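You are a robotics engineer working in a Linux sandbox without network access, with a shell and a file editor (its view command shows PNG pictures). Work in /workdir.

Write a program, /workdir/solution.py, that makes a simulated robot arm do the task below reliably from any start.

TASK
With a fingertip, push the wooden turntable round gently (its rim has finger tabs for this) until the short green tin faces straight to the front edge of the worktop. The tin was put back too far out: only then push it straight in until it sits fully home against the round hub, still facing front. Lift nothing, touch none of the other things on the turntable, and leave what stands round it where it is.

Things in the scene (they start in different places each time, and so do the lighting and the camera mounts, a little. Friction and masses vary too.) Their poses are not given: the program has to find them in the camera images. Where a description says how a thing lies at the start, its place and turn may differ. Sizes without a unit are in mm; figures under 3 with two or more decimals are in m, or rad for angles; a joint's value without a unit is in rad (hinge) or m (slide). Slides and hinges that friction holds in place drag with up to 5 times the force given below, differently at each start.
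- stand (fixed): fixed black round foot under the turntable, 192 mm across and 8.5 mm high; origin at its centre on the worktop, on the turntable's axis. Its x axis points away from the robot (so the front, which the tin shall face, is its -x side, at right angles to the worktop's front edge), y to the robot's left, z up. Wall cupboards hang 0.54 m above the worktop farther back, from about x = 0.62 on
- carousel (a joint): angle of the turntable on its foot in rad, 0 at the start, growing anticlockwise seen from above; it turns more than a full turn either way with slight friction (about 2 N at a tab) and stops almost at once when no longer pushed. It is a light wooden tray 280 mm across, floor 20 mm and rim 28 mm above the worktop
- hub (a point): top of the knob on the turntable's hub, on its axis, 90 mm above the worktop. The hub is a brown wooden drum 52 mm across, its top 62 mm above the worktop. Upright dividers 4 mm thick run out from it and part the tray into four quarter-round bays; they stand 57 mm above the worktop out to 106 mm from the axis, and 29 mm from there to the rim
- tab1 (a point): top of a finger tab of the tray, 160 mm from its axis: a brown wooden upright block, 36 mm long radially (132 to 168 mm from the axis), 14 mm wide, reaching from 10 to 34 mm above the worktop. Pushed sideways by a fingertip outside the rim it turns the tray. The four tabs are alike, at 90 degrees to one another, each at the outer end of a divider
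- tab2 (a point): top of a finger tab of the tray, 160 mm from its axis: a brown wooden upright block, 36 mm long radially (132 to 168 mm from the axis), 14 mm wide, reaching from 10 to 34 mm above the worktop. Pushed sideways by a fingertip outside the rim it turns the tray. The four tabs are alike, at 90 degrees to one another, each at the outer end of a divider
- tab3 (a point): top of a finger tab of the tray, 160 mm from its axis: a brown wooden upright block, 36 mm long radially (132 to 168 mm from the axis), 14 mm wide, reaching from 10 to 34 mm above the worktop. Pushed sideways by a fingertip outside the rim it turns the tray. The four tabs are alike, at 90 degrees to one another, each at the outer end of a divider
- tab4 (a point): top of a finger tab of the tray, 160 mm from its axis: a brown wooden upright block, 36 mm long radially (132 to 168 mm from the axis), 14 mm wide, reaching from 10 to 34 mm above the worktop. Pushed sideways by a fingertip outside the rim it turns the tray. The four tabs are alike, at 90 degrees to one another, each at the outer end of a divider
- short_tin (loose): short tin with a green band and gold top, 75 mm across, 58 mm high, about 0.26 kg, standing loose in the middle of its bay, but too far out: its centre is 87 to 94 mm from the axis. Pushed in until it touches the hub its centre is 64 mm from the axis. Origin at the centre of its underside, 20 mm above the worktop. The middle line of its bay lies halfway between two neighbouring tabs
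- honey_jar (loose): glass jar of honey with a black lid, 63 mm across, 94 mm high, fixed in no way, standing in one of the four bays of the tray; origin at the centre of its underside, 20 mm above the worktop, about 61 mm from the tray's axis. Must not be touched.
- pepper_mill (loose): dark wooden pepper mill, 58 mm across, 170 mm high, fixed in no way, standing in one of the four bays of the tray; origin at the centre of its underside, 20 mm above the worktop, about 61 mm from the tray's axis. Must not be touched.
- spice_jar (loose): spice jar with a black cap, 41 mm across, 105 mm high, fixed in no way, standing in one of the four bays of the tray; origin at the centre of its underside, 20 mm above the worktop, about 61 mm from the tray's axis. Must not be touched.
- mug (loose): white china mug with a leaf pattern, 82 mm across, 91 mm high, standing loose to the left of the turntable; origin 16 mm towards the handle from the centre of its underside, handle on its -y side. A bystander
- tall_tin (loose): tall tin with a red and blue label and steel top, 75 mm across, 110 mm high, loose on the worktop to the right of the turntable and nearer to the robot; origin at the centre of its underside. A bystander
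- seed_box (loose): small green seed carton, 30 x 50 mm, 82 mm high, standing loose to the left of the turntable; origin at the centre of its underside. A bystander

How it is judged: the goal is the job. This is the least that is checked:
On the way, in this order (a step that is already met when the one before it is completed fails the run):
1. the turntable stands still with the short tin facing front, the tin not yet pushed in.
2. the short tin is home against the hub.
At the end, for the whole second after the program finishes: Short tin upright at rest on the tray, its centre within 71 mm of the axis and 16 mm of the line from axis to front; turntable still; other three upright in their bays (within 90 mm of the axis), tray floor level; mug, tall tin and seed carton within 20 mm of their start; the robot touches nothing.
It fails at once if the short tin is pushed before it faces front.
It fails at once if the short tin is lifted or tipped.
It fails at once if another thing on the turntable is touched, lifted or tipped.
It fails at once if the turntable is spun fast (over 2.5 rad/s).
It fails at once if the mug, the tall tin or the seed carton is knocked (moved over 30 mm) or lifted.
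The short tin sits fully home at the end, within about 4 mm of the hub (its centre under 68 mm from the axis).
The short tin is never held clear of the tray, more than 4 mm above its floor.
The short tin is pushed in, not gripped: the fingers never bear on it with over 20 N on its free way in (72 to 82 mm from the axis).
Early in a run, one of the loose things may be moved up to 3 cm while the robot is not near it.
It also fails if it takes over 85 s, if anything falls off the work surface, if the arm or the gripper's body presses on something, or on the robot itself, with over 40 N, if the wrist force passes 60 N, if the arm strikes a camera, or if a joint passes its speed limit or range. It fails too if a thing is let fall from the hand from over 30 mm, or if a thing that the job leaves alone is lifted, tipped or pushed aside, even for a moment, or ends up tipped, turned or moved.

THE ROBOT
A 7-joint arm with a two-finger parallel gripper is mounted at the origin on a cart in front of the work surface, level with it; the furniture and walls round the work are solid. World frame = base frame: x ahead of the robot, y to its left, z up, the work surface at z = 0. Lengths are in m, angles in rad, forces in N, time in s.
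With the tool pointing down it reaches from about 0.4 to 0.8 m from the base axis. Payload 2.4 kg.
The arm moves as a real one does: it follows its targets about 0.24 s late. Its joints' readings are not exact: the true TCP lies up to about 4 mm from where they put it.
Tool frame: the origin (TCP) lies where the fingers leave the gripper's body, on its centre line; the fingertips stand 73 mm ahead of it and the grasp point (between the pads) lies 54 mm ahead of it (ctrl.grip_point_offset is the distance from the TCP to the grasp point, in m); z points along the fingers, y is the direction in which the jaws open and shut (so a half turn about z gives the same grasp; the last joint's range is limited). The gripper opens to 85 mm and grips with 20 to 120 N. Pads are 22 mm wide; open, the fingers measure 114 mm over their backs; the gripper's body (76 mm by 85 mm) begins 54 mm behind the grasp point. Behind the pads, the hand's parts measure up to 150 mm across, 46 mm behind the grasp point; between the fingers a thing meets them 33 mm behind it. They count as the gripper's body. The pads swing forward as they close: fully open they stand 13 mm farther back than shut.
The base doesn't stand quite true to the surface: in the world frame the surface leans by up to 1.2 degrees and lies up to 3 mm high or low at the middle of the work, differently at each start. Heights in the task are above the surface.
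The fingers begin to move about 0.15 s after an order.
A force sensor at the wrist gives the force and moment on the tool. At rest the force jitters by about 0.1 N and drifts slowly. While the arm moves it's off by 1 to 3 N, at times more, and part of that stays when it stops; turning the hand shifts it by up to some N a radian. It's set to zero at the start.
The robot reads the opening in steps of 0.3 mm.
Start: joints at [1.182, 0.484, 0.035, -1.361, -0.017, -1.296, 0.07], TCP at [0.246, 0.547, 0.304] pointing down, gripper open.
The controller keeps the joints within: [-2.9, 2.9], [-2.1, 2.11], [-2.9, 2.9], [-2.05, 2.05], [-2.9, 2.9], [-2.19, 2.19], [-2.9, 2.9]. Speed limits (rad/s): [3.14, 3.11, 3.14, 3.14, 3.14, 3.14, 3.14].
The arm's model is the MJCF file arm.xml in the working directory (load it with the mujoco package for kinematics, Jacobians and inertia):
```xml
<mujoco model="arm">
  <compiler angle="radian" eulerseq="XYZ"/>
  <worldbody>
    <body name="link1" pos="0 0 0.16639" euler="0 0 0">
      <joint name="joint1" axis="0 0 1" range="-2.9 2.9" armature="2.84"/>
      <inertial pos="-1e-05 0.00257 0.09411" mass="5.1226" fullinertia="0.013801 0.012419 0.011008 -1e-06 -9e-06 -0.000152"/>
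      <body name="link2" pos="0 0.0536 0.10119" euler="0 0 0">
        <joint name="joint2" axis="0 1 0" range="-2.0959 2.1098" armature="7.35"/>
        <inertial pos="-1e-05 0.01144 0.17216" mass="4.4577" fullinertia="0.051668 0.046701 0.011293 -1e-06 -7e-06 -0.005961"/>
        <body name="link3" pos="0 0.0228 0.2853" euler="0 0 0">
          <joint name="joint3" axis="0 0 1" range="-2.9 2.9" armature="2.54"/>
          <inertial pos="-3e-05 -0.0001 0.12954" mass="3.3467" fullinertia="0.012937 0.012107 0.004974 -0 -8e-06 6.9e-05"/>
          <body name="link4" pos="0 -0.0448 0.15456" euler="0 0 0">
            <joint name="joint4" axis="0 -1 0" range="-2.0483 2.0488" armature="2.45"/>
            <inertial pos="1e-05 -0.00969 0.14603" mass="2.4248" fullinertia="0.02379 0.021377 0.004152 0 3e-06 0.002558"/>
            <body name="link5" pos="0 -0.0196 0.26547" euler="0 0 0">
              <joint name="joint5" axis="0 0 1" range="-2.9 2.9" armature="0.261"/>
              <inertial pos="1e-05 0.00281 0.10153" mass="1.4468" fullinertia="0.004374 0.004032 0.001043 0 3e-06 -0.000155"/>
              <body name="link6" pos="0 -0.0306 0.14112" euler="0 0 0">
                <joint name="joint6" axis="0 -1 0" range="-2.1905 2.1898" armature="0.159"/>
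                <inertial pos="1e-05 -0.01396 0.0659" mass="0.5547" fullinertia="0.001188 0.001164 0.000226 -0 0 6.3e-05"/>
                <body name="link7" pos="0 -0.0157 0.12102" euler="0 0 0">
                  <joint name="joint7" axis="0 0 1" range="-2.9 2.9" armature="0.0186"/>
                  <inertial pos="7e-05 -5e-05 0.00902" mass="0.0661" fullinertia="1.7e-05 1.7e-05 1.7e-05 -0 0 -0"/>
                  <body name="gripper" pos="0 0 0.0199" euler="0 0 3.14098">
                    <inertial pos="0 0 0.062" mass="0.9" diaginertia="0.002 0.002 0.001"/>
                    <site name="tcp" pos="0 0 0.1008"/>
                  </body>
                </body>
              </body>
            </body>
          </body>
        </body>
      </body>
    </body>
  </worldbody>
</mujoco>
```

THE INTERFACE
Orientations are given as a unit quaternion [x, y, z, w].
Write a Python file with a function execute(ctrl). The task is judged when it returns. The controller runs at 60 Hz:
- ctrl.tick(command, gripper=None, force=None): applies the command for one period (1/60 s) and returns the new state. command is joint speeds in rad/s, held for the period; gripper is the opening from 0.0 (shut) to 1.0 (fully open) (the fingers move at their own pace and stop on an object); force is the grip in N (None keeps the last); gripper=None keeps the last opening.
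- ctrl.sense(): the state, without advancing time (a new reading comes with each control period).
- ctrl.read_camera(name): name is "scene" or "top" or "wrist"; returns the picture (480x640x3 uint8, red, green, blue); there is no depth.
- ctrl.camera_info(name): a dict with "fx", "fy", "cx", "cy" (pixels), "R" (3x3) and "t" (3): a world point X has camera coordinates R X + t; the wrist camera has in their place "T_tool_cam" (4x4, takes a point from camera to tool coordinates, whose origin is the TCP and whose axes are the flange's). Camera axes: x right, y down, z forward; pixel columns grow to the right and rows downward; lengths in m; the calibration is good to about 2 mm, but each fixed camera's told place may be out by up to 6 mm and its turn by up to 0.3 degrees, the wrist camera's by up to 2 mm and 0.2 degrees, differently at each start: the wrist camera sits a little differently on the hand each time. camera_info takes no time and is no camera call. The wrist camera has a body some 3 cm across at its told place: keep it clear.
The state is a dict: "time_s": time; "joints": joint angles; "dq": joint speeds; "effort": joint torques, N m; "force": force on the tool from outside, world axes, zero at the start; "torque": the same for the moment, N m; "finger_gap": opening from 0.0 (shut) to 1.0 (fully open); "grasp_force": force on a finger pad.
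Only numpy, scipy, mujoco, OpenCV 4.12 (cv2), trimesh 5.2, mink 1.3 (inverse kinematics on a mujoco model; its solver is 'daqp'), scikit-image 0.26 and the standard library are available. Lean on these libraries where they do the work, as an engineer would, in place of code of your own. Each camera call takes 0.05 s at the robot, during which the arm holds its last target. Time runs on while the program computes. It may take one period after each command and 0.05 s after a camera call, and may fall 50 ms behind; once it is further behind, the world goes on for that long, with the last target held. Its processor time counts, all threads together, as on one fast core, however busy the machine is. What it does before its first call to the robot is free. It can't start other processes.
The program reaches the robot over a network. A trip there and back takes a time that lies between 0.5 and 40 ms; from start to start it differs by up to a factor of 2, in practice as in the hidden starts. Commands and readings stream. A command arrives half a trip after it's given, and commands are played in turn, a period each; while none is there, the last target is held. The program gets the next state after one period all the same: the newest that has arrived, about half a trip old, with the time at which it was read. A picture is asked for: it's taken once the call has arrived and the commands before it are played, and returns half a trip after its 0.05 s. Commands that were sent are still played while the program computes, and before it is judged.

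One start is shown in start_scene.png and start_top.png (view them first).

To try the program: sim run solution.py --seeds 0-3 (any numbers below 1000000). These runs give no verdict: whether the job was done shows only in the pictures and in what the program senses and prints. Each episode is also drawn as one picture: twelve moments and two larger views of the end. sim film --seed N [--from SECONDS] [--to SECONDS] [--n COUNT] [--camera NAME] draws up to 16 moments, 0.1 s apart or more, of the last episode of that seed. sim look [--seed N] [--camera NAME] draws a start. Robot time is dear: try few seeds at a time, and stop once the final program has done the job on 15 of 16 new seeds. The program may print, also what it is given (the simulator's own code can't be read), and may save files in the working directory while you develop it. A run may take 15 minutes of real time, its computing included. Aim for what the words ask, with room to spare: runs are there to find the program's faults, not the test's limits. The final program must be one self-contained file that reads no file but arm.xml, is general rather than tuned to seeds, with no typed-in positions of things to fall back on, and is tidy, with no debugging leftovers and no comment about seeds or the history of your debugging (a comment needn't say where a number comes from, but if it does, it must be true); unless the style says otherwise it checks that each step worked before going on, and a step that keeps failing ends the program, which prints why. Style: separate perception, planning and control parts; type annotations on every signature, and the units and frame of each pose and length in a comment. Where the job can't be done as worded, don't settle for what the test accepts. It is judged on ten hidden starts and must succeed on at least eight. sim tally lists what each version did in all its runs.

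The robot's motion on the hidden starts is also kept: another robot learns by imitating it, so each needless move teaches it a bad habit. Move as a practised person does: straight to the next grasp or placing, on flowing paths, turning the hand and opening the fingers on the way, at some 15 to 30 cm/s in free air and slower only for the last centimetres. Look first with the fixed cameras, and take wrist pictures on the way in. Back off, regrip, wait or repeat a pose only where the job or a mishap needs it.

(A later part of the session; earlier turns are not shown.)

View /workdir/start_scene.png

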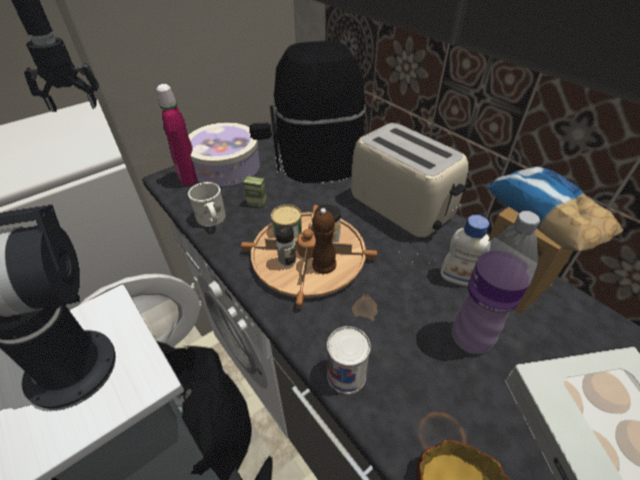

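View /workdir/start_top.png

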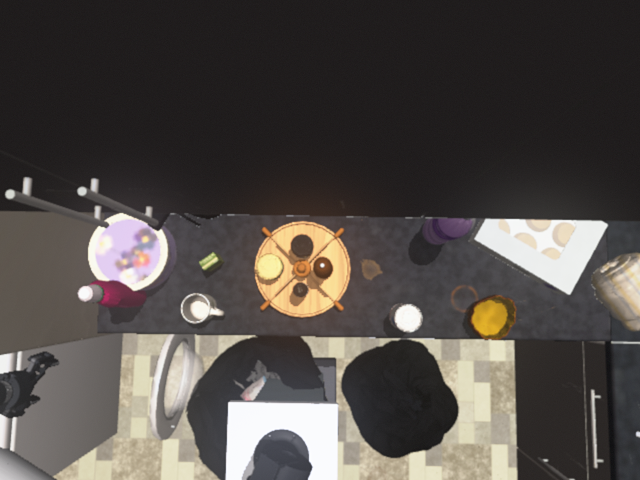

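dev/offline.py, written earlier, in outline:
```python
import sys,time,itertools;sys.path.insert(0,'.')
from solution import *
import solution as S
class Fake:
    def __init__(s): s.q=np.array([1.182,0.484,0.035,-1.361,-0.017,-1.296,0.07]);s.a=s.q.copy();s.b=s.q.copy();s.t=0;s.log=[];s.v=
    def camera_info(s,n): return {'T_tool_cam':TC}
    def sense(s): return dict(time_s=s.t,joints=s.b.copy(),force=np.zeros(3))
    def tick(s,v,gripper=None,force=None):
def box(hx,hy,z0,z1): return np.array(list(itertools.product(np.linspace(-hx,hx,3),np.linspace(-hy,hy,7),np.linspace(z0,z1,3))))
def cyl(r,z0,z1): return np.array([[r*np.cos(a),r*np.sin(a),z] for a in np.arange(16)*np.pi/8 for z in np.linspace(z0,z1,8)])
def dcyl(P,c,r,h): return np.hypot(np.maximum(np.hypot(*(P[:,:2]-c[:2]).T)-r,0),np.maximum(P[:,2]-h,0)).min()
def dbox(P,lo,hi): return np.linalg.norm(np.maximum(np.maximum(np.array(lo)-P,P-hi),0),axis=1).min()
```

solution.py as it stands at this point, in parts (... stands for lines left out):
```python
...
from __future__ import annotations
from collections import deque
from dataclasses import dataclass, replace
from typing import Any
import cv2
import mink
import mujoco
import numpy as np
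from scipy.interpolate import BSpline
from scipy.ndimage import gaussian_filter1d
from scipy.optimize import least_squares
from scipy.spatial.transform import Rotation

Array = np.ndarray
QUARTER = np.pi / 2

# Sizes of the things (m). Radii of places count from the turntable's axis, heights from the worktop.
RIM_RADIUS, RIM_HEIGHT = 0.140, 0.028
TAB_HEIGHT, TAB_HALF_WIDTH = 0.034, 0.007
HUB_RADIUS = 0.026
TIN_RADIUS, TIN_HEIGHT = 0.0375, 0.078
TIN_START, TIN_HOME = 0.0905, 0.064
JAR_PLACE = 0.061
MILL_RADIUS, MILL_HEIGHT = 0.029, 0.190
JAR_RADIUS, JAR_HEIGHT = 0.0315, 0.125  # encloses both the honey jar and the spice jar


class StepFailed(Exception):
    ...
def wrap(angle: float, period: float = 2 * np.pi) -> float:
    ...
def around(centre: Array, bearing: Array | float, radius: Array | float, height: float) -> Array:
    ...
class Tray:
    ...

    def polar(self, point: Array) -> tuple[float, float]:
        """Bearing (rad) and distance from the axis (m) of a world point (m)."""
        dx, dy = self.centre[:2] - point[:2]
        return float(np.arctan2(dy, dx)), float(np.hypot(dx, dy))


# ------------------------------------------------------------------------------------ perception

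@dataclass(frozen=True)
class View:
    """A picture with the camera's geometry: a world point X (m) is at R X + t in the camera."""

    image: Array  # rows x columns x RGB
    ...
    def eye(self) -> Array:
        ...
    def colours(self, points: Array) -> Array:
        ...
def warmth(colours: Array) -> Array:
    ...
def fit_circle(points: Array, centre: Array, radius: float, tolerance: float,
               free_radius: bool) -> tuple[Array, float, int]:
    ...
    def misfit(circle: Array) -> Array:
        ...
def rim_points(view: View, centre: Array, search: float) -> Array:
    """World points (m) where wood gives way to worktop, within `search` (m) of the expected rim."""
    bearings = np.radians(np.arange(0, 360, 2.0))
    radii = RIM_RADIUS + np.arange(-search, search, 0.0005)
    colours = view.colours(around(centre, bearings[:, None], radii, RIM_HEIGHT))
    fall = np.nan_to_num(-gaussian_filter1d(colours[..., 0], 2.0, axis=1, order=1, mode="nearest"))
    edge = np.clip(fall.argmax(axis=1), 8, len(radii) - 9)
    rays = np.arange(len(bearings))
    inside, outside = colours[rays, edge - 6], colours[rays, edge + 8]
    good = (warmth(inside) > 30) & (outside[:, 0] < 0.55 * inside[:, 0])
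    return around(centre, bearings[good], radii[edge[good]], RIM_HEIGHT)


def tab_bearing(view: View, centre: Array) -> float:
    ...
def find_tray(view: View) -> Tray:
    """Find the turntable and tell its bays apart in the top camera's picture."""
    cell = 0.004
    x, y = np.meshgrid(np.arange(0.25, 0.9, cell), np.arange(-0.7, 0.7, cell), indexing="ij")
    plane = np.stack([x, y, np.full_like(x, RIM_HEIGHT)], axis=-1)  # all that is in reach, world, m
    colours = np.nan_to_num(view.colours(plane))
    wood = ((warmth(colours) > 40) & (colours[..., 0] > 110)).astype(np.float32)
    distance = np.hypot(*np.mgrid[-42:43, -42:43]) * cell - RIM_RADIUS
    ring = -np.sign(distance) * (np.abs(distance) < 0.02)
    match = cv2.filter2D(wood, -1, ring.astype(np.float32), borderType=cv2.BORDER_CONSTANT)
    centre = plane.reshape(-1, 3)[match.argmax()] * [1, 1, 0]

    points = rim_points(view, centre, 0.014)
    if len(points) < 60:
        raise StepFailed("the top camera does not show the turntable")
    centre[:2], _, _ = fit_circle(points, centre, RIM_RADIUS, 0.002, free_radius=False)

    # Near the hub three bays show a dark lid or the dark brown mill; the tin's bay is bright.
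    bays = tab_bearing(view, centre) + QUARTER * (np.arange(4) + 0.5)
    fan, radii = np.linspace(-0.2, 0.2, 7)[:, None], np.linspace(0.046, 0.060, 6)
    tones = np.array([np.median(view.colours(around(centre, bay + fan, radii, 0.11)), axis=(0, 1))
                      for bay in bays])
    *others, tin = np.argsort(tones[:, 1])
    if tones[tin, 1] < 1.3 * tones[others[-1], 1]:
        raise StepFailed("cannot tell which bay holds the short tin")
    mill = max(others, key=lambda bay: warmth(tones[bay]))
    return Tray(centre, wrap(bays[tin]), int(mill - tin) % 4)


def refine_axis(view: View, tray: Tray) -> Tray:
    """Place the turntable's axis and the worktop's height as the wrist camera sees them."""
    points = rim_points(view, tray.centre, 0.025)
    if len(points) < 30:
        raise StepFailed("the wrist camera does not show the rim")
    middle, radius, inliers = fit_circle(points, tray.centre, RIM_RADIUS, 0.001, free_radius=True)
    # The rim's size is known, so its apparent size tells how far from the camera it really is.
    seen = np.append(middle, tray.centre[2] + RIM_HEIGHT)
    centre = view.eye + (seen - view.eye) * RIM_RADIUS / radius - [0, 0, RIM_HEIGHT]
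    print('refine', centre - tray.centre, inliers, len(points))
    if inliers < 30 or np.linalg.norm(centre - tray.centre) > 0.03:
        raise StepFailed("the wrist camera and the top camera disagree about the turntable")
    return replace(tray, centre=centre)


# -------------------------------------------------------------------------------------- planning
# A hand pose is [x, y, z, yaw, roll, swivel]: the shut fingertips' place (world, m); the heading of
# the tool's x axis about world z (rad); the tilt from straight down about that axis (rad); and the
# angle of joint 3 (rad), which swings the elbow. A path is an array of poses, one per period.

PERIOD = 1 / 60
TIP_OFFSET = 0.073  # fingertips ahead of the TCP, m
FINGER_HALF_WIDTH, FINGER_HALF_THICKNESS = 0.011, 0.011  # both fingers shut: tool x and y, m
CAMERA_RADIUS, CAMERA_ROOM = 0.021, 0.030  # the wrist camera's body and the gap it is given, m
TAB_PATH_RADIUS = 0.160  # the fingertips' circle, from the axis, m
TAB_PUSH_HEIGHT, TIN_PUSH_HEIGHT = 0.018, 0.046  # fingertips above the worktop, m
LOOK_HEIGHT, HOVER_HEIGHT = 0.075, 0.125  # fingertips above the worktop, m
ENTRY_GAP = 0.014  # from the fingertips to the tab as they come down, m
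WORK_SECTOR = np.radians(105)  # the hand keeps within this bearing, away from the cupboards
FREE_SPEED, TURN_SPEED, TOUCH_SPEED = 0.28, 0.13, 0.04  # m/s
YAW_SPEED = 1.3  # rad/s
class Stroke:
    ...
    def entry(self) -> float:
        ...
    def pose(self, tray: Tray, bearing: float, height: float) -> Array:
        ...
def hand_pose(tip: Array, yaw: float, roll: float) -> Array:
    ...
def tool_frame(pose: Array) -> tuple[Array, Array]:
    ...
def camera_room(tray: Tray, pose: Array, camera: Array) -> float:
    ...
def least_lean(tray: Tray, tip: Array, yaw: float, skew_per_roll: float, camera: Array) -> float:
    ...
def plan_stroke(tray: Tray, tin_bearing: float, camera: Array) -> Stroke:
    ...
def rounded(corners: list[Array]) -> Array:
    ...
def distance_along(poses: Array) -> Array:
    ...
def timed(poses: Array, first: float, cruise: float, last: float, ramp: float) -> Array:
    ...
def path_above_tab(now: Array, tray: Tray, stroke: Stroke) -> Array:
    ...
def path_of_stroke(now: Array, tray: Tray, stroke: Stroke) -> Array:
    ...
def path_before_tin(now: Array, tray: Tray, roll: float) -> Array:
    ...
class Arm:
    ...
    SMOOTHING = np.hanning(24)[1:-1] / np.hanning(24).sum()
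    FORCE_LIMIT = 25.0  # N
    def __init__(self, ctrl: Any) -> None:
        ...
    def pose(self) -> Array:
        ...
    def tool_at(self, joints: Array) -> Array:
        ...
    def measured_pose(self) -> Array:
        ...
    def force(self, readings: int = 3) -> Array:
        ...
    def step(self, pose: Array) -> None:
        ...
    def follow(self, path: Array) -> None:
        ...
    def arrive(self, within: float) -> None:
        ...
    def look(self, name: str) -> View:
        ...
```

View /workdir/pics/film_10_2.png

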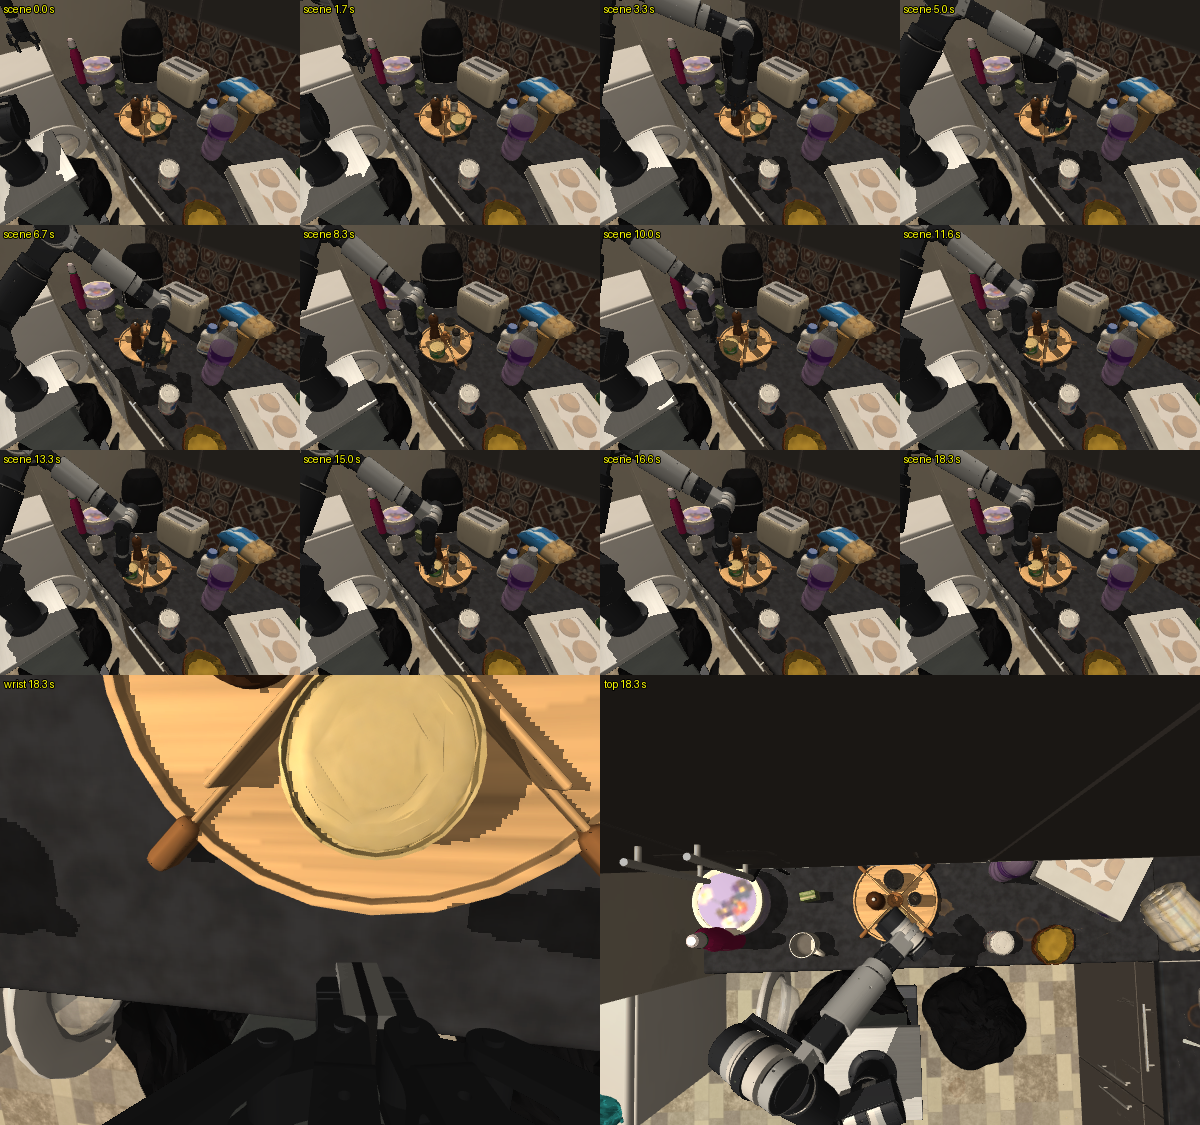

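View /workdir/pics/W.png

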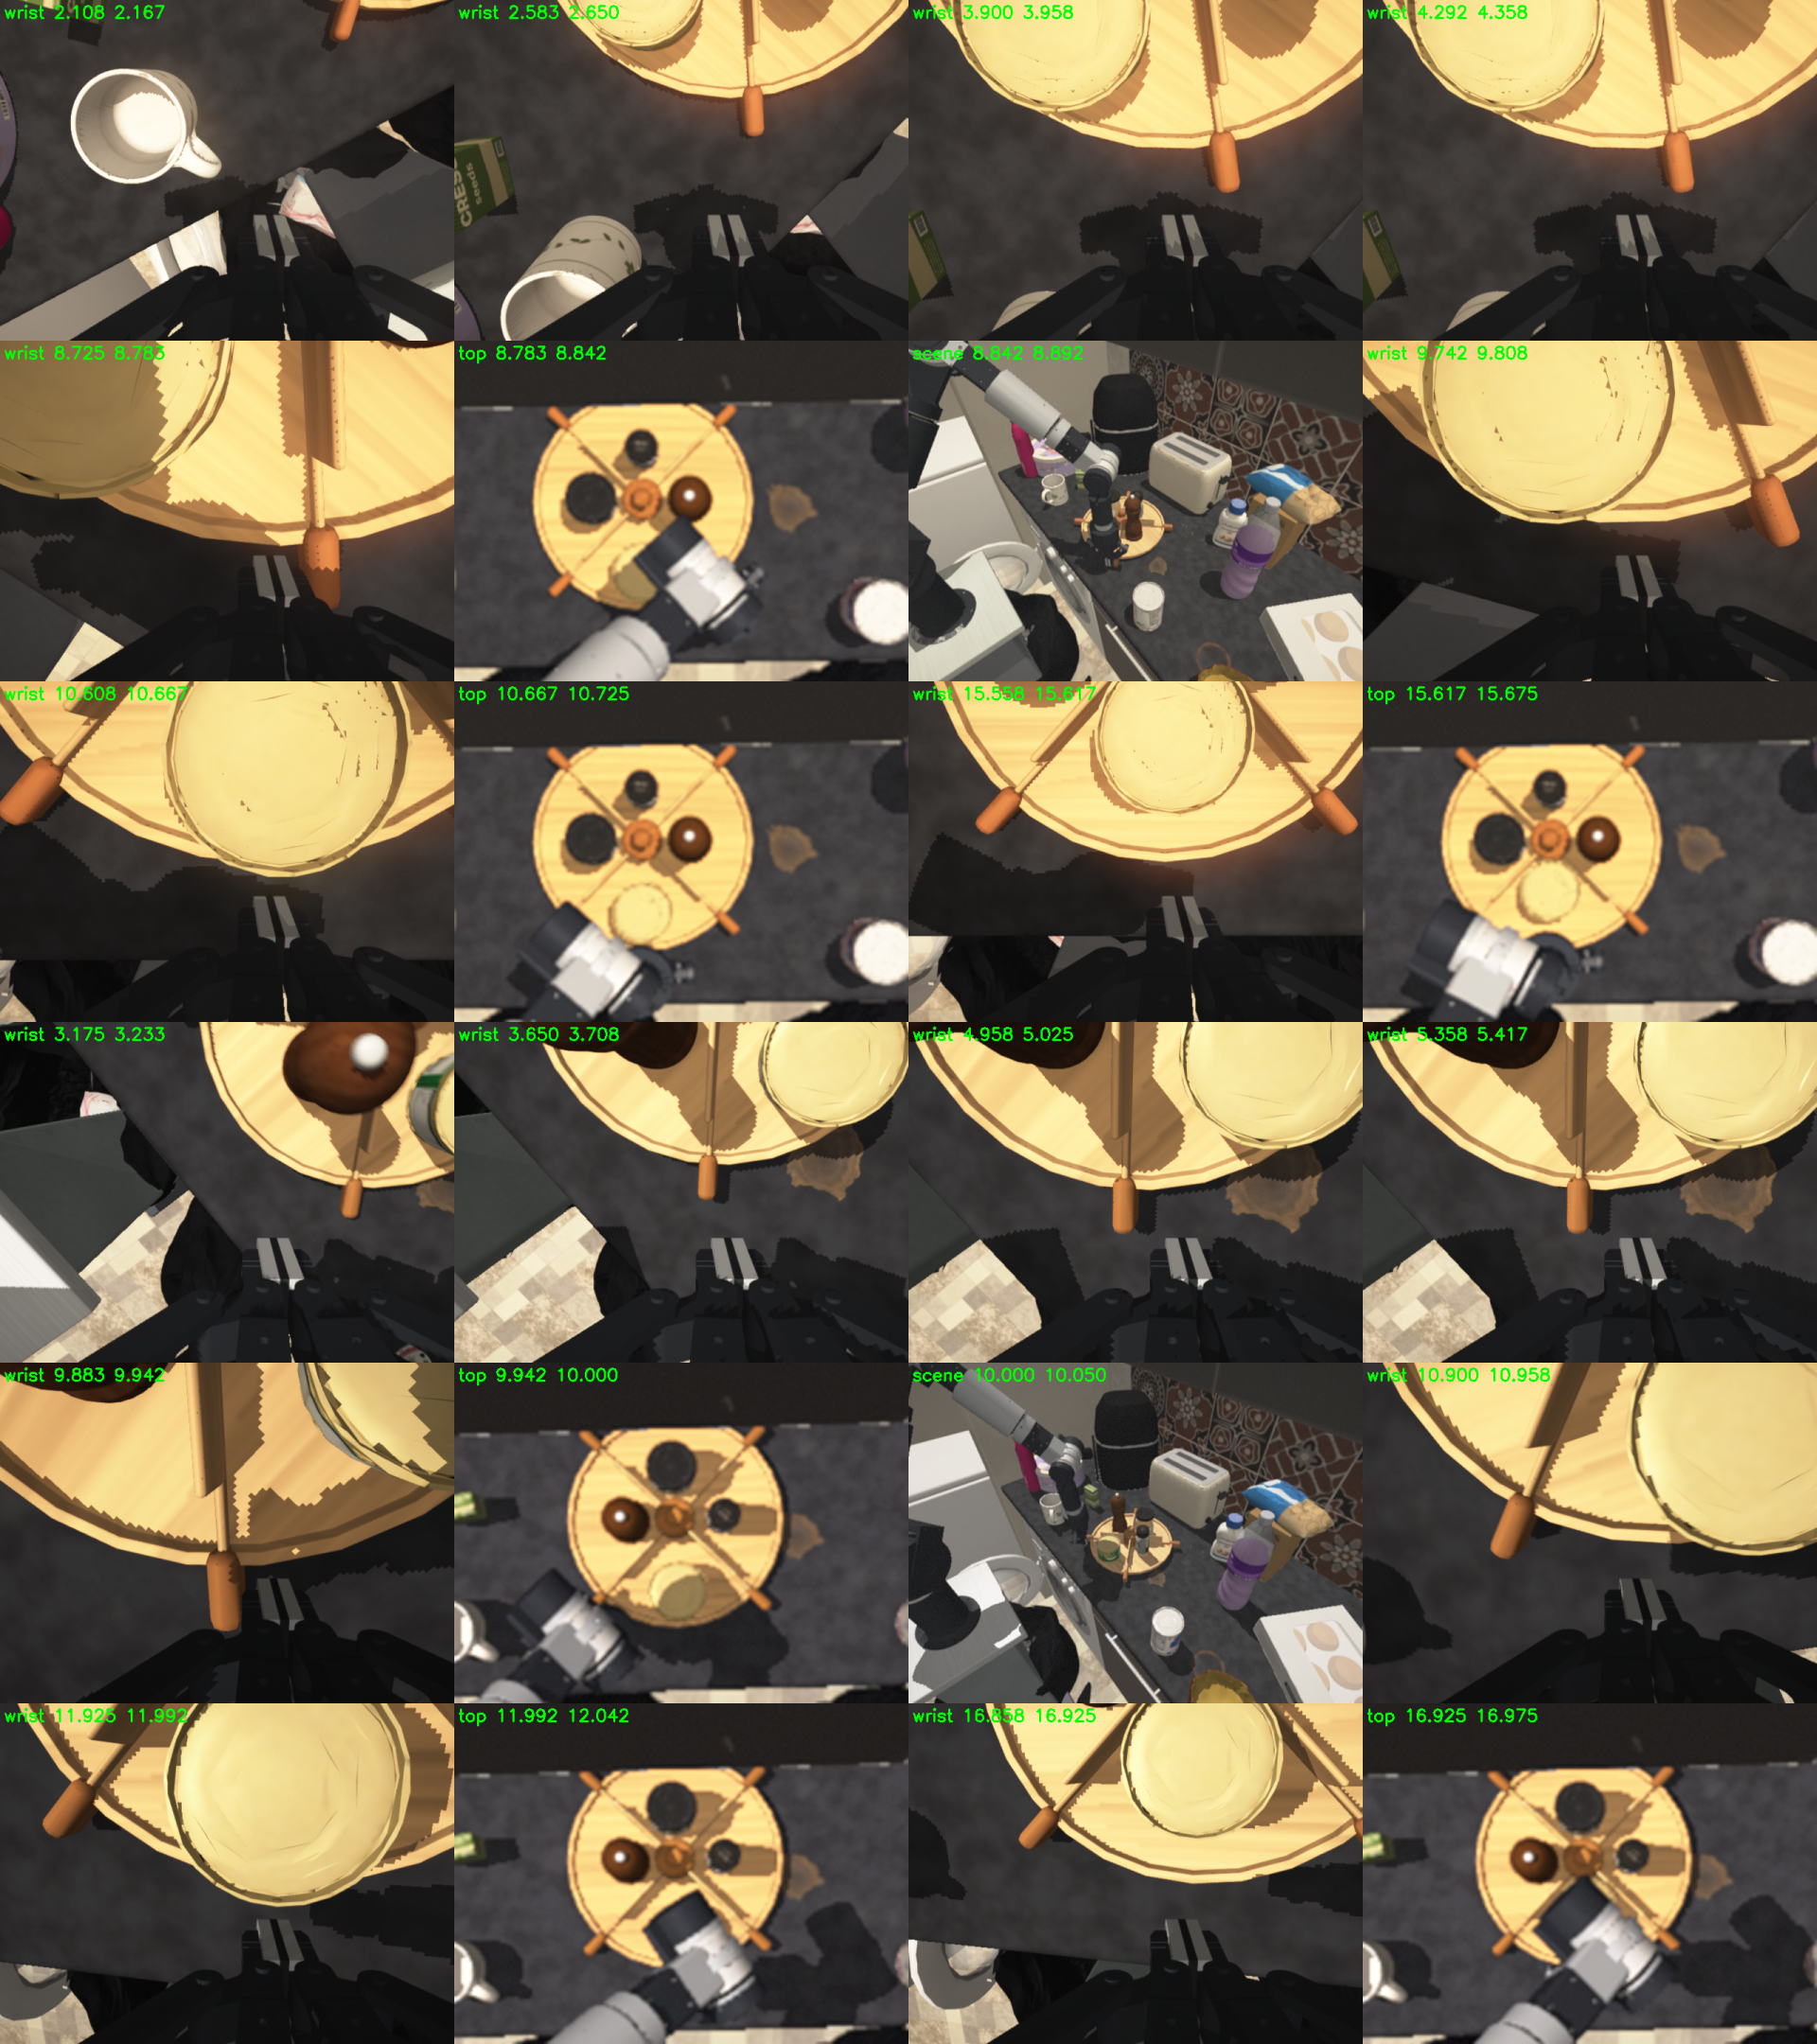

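```bash
cd /workdir; python -c "import matplotlib" ; cat > dev/plot.py <<'E'
import sys,pickle;sys.path.insert(0,'.');sys.path.insert(0,'dev')
from offline import *
def load(f):
    d=pickle.load(open(f,'rb'));arm=Arm(Fake())
    t=np.array([s['time_s'] for v,s in d['ticks']]);Q=np.array([s['joints'] for v,s in d['ticks']]);F=np.array([s['force'] for v,s in d['ticks']])
    Qc=d['pics'][0]['before']['joints']+np.cumsum([v for v,s in d['ticks']],0)/60
    def tip(q):T=arm.tool_at(q);return T[:3,3]+.073*T[:3,2]
    return d,t,Q,Qc,F,np.array([tip(q) for q in Q]),np.array([tip(q) for q in Qc])
def panel(t,Y,lo,hi,name,W=1500,H=220):
    im=np.full((H,W,3),255,'u1')
    for s in range(int(t[-1])+1): x=int(s/t[-1]*(W-1));cv2.line(im,(x,0),(x,H),(220,220,220));cv2.putText(im,str(s),(x,H-3),0,.4,(0,0,0))
    for g in np.linspace(lo,hi,5): y=int((hi-g)/(hi-lo)*(H-1));cv2.line(im,(0,y),(W,y),(220,220,220));cv2.putText(im,f'{g:g}',(0,max(y,10)),0,.4,(0,0,0))
    for y,c in zip(np.atleast_2d(Y.T),[(0,0,255),(0,160,0),(255,0,0),(0,0,0)]):
        cv2.polylines(im,[np.c_[t/t[-1]*(W-1),(hi-y)/(hi-lo)*(H-1)].astype('i4')],False,c)
    cv2.putText(im,name,(60,15),0,.5,(0,0,0));return im
if __name__=='__main__':
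  ims=[]
  for f in sys.argv[1:]:
    d,t,Q,Qc,F,P,Pc=load(f)
    sp=np.linalg.norm(gaussian_filter1d(P,2,axis=0,order=1),axis=1)*60
    ims+=[panel(t,F,-12,12,'force xyz '+f),panel(t,(P[14:]-Pc[:-14])[np.r_[[0]*14,:len(t)-14]]*1000,-8,8,'meas - delayed cmd mm'),panel(t,np.c_[sp,P[:,2]],0,.32,'speed, z')]
  cv2.imwrite('pics/P.png',np.vstack(ims))
E
python dev/plot.py data/r*.pkl
```

View /workdir/pics/P.png

```text
Traceback (most recent call last):
  File "<string>", line 1, in <module>
    import matplotlib
ModuleNotFoundError: No module named 'matplotlib'
```

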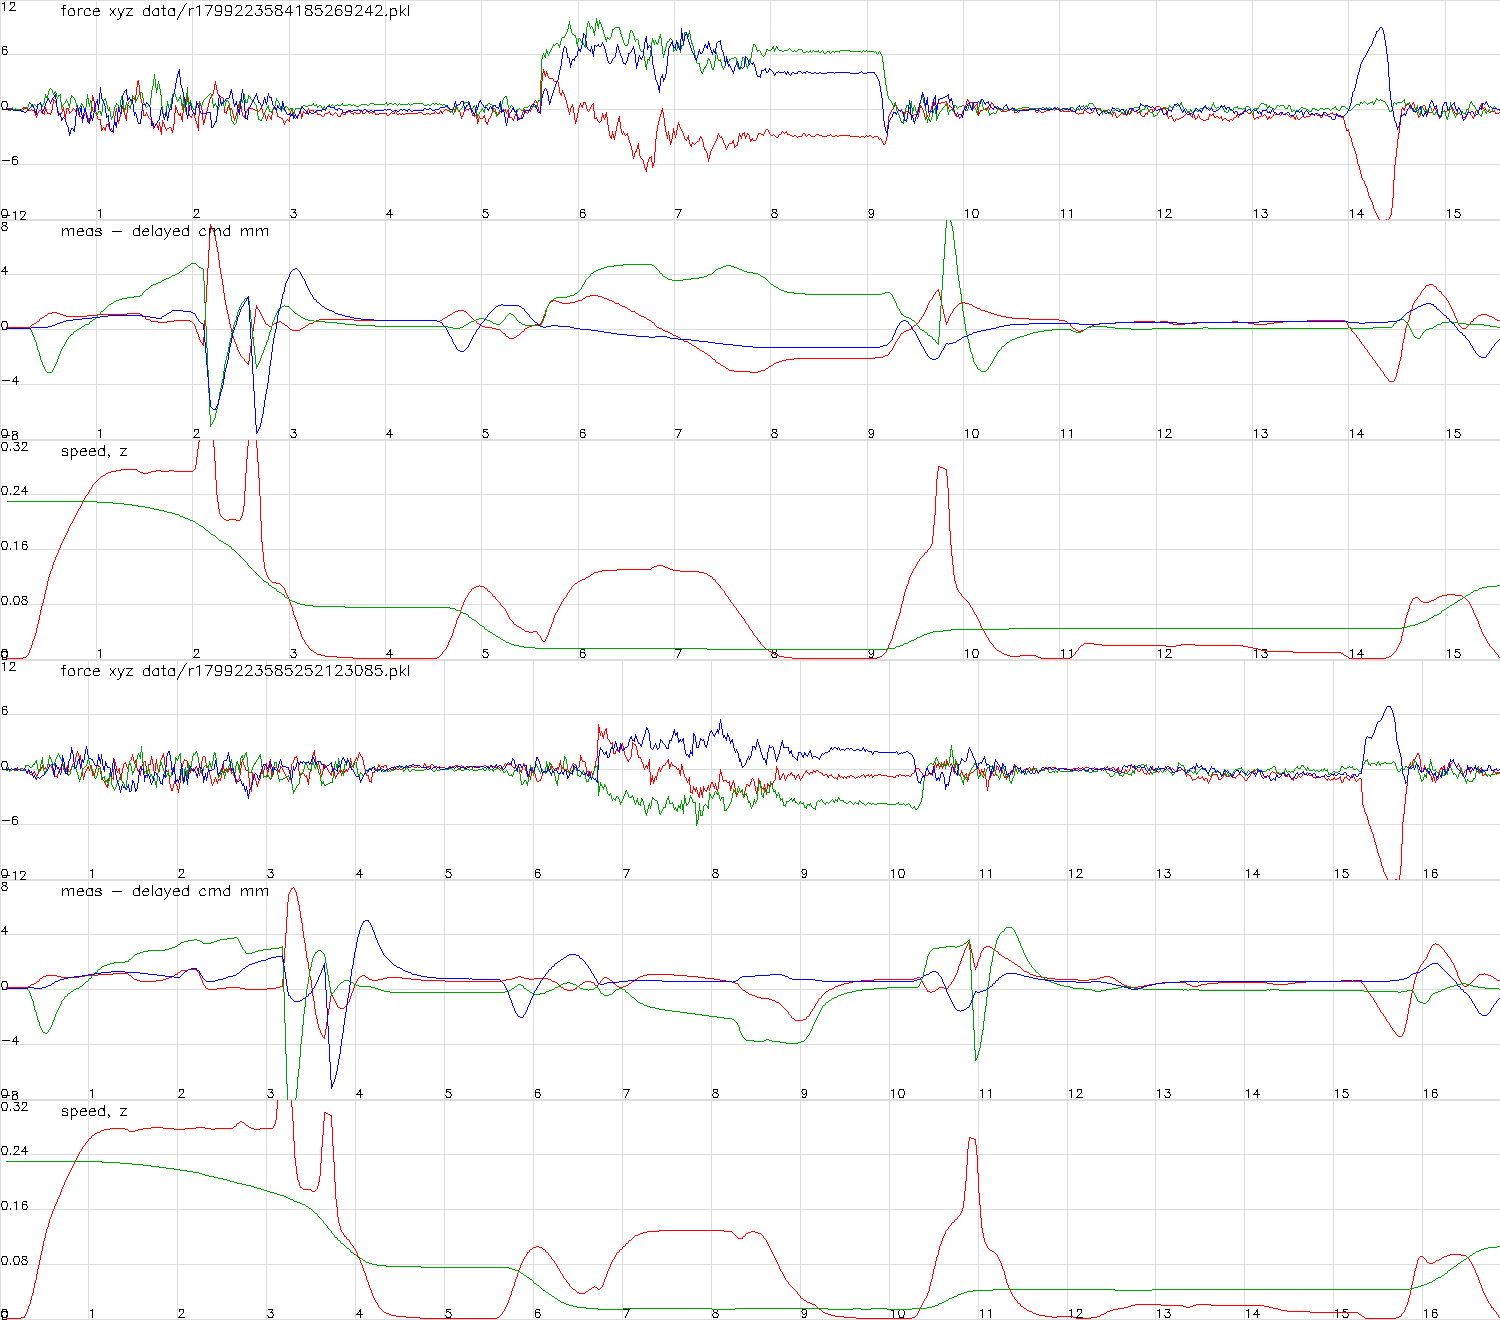

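```bash
cd /workdir; python - <<'E'
s=open('dev/part2.py').read()
a=s.index('def refine_axis');b=s.index('# -----------------------------------------------------------------------------------')
s=s[:a]+'''def refine_axis(view: View, tray: Tray, tin: Array) -> Tray:
    """Place the axis and the worktop's height as the wrist camera sees them. The tin's lid, whose
    centre is near `tin` (world, m), may hide part of the rim and is left out."""
    points = rim_points(view, tray.centre, 0.025)
    rays = points - view.eye
    at_lid = view.eye + rays * (tin[2] - view.eye[2]) / rays[:, 2:]
    points = points[np.linalg.norm(at_lid - tin, axis=1) > TIN_RADIUS + 0.008]
    if len(points) < 40:
        raise StepFailed("the wrist camera does not show the rim")
    middle, radius, inliers = fit_circle(points, tray.centre, RIM_RADIUS, 0.001, free_radius=True)
    # The rim's size is known, so its apparent size tells how far from the camera it really is.
    seen = np.append(middle, tray.centre[2] + RIM_HEIGHT)
    centre = view.eye + (seen - view.eye) * RIM_RADIUS / radius - [0, 0, RIM_HEIGHT]
    print('refine', centre - tray.centre, inliers, len(points))
    if inliers < 40 or np.linalg.norm(centre - tray.centre) > 0.03:
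        raise StepFailed("the wrist camera and the top camera disagree about the turntable")
    return replace(tray, centre=centre)


def find_lid(view: View, guess: Array) -> Array:
    """Centre of the tin's lid (world, m), within 35 mm of a guess (world, m) at the lid's height.

    The lid has nearly the tray's colour, so it is found by the ring of edges round its seam."""
    cell, ring_cells, search_cells = 0.0005, 80, 70
    reach = ring_cells + search_cells
    x, y = np.mgrid[-reach:reach + 1, -reach:reach + 1] * cell
    plane = guess + np.stack([x, y, np.zeros_like(x)], axis=-1)
    shade = np.log(cv2.GaussianBlur(view.colours(plane).mean(axis=-1), (5, 5), 0.8) + 20)
    along_x, along_y = np.gradient(shade)
    slope = np.nan_to_num(along_x + 1j * along_y)
    edges = slope ** 2 / (np.abs(slope) ** 2 + 0.015 ** 2)  # squared: light to dark counts as dark to light
    spoke = (x + 1j * y)[search_cells:-search_cells, search_cells:-search_cells]
    ring = np.exp(-0.5 * ((np.abs(spoke) - LID_SEAM_RADIUS) / 0.0012) ** 2)
    match = correlate(edges, ring * np.exp(2j * np.angle(spoke)) / ring.sum(), "valid", "fft").real
    print('lid score', match.max())
    if match.max() < 0.15:
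        raise StepFailed("the wrist camera does not show the tin")
    return plane[ring_cells:-ring_cells, ring_cells:-ring_cells].reshape(-1, 3)[match.argmax()]


'''+s[b:]
open('dev/part2.py','w').write(s)
s=open('dev/part1.py').read()
s=s.replace('from scipy.spatial','from scipy.signal import correlate\nfrom scipy.spatial').replace('TIN_START,','LID_SEAM_RADIUS = 0.036\nTIN_START,').replace('np.arange(0, 360, 2.0)','np.arange(360)').replace('len(points) < 60','len(points) < 120')
open('dev/part1.py','w').write(s)
E
cat dev/part1.py dev/part2.py > solution.py
cat > dev/t_wrist.py <<'E'
import sys,pickle,glob;sys.path.insert(0,'.');sys.path.insert(0,'dev')
from offline import *
np.set_printoptions(precision=4)
arm=Arm(Fake())
def view(d,p,delay=.055):
    i=p['info'];K=np.array([[i['fx'],0,i['cx']],[0,i['fy'],i['cy']],[0,0,1]])
    if p['name']!='wrist': return View(p['img'],K,np.array(i['R']),np.array(i['t']))
    st=[s for v,s in d['ticks'][:p['tick']]]+[p['after']];t=[s['time_s'] for s in st]
    q=[np.interp(t[-1]-delay,t,a) for a in np.transpose([s['joints'] for s in st])]
    T=np.linalg.inv(arm.tool_at(q)@np.array(i['T_tool_cam']));return View(p['img'],K,T[:3,:3],T[:3,3])
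def crop(v,c):
    x,y=np.mgrid[100:-100:-1,100:-100:-1]*.0005
    im=cv2.resize(np.nan_to_num(v.colours(c+np.stack([x,y,0*x],-1))).astype('u1'),None,fx=2,fy=2)
    for a in np.arange(0,6.28,.2): cv2.circle(im,(int(201+150*np.cos(a)),int(201+150*np.sin(a))),1,(255,0,0),-1)
    return im
if __name__=='__main__':
  ims=[]
  for f in sorted(glob.glob('data/r*.pkl'))[:2]:
    d=pickle.load(open(f,'rb'));P=d['pics'];T=find_tray(view(d,P[0]));tin=around(T.centre,T.bay,TIN_START,TIN_HEIGHT)
    for k in(1,2):
      for dl in(.03,.05,.07):
        try: print(k,dl,end=' ');refine_axis(view(d,P[k],dl),T,tin)
        except StepFailed as e:print(e)
    W=refine_axis(view(d,P[4]),T,tin)
    print('tab at end, wrist',np.degrees(tab_bearing(view(d,P[5]),W.centre)),'top',[np.degrees(tab_bearing(view(d,P[k]),T.centre)) for k in(6,10,12)])
    for k,g in((2,(T.bay,.09)),(8,(0,.09)),(9,(0,.09)),(11,(0,.064))):
        v=view(d,P[k]);t=time.process_time();c=find_lid(v,around(W.centre,*g,TIN_HEIGHT));t=time.process_time()-t;b,r=W.polar(c);print(k,np.degrees(b),r,t);ims.append(crop(v,c))
    W2=refine_axis(v,W,c);print(W2.polar(find_lid(v,around(W2.centre,0,.064,TIN_HEIGHT))))
  cv2.imwrite('pics/L.png',np.vstack([np.hstack(ims[:4]),np.hstack(ims[4:])])[...,::-1])
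E
python dev/t_wrist.py
```

View /workdir/pics/L.png

```text
1 0.03 the wrist camera does not show the rim
1 0.05 the wrist camera does not show the rim
1 0.07 the wrist camera does not show the rim
2 0.03 refine [ 0.0048 -0.0083 -0.0055] 74 80
2 0.05 refine [ 0.0047 -0.0057 -0.0024] 76 82
2 0.07 refine [ 0.0049 -0.0028  0.001 ] 79 86
refine [ 0.0047 -0.0051 -0.0009] 56 61
tab at end, wrist 44.04698237576759 top [np.float64(44.72437802609395), np.float64(44.8047647471107), np.float64(44.80670573191853)]
lid score 0.25796713426525797
2 -87.26055995031525 0.09207319977693075 0.01667973299999992
lid score 0.4773036873278008
8 -1.2253913023741134 0.09352138792810977 0.01234216999999993
lid score 0.5107029114425308
9 -0.616059908399231 0.09300537618869134 0.012340649999999842
lid score 0.5224366170496946
11 -2.219655553197893 0.06454843142943134 0.011929199000000112
refine [-0.0027  0.0008 -0.0024] 121 123
lid score 0.5295061573293657
(-0.023995393591869904, 0.06251799740874622)
1 0.03 refine [-0.0031 -0.0077 -0.0061] 103 103
1 0.05 refine [-0.0052 -0.0025 -0.0048] 103 104
1 0.07 refine [-0.0072  0.0028 -0.0034] 103 104
2 0.03 refine [-0.0042 -0.0021 -0.0091] 90 91
2 0.05 refine [-0.0053 -0.001  -0.005 ] 92 93
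2 0.07 refine [-0.0068  0.0002 -0.0022] 91 91
refine [-0.005  -0.0006 -0.0038] 88 89
tab at end, wrist 45.21405154658315 top [np.float64(44.9993055700196), np.float64(44.92458287644479), np.float64(44.92754046427833)]
lid score 0.4162069392534252
2 91.70281955196216 0.0944611619761106 0.011866439000000062
lid score 0.30911744291282417
8 1.7899106082460714 0.09604686356149271 0.011704828999999917
lid score 0.5976487924124089
9 1.7992757241340795 0.0955471087997957 0.011850359000000088
lid score 0.5777248536757064
11 2.642545294064724 0.06506919393998982 0.011672198999999939
refine [-0.0012  0.0007 -0.0006] 112 116
lid score 0.5723208533180714
(0.062418809995957454, 0.06412487816752553)
```

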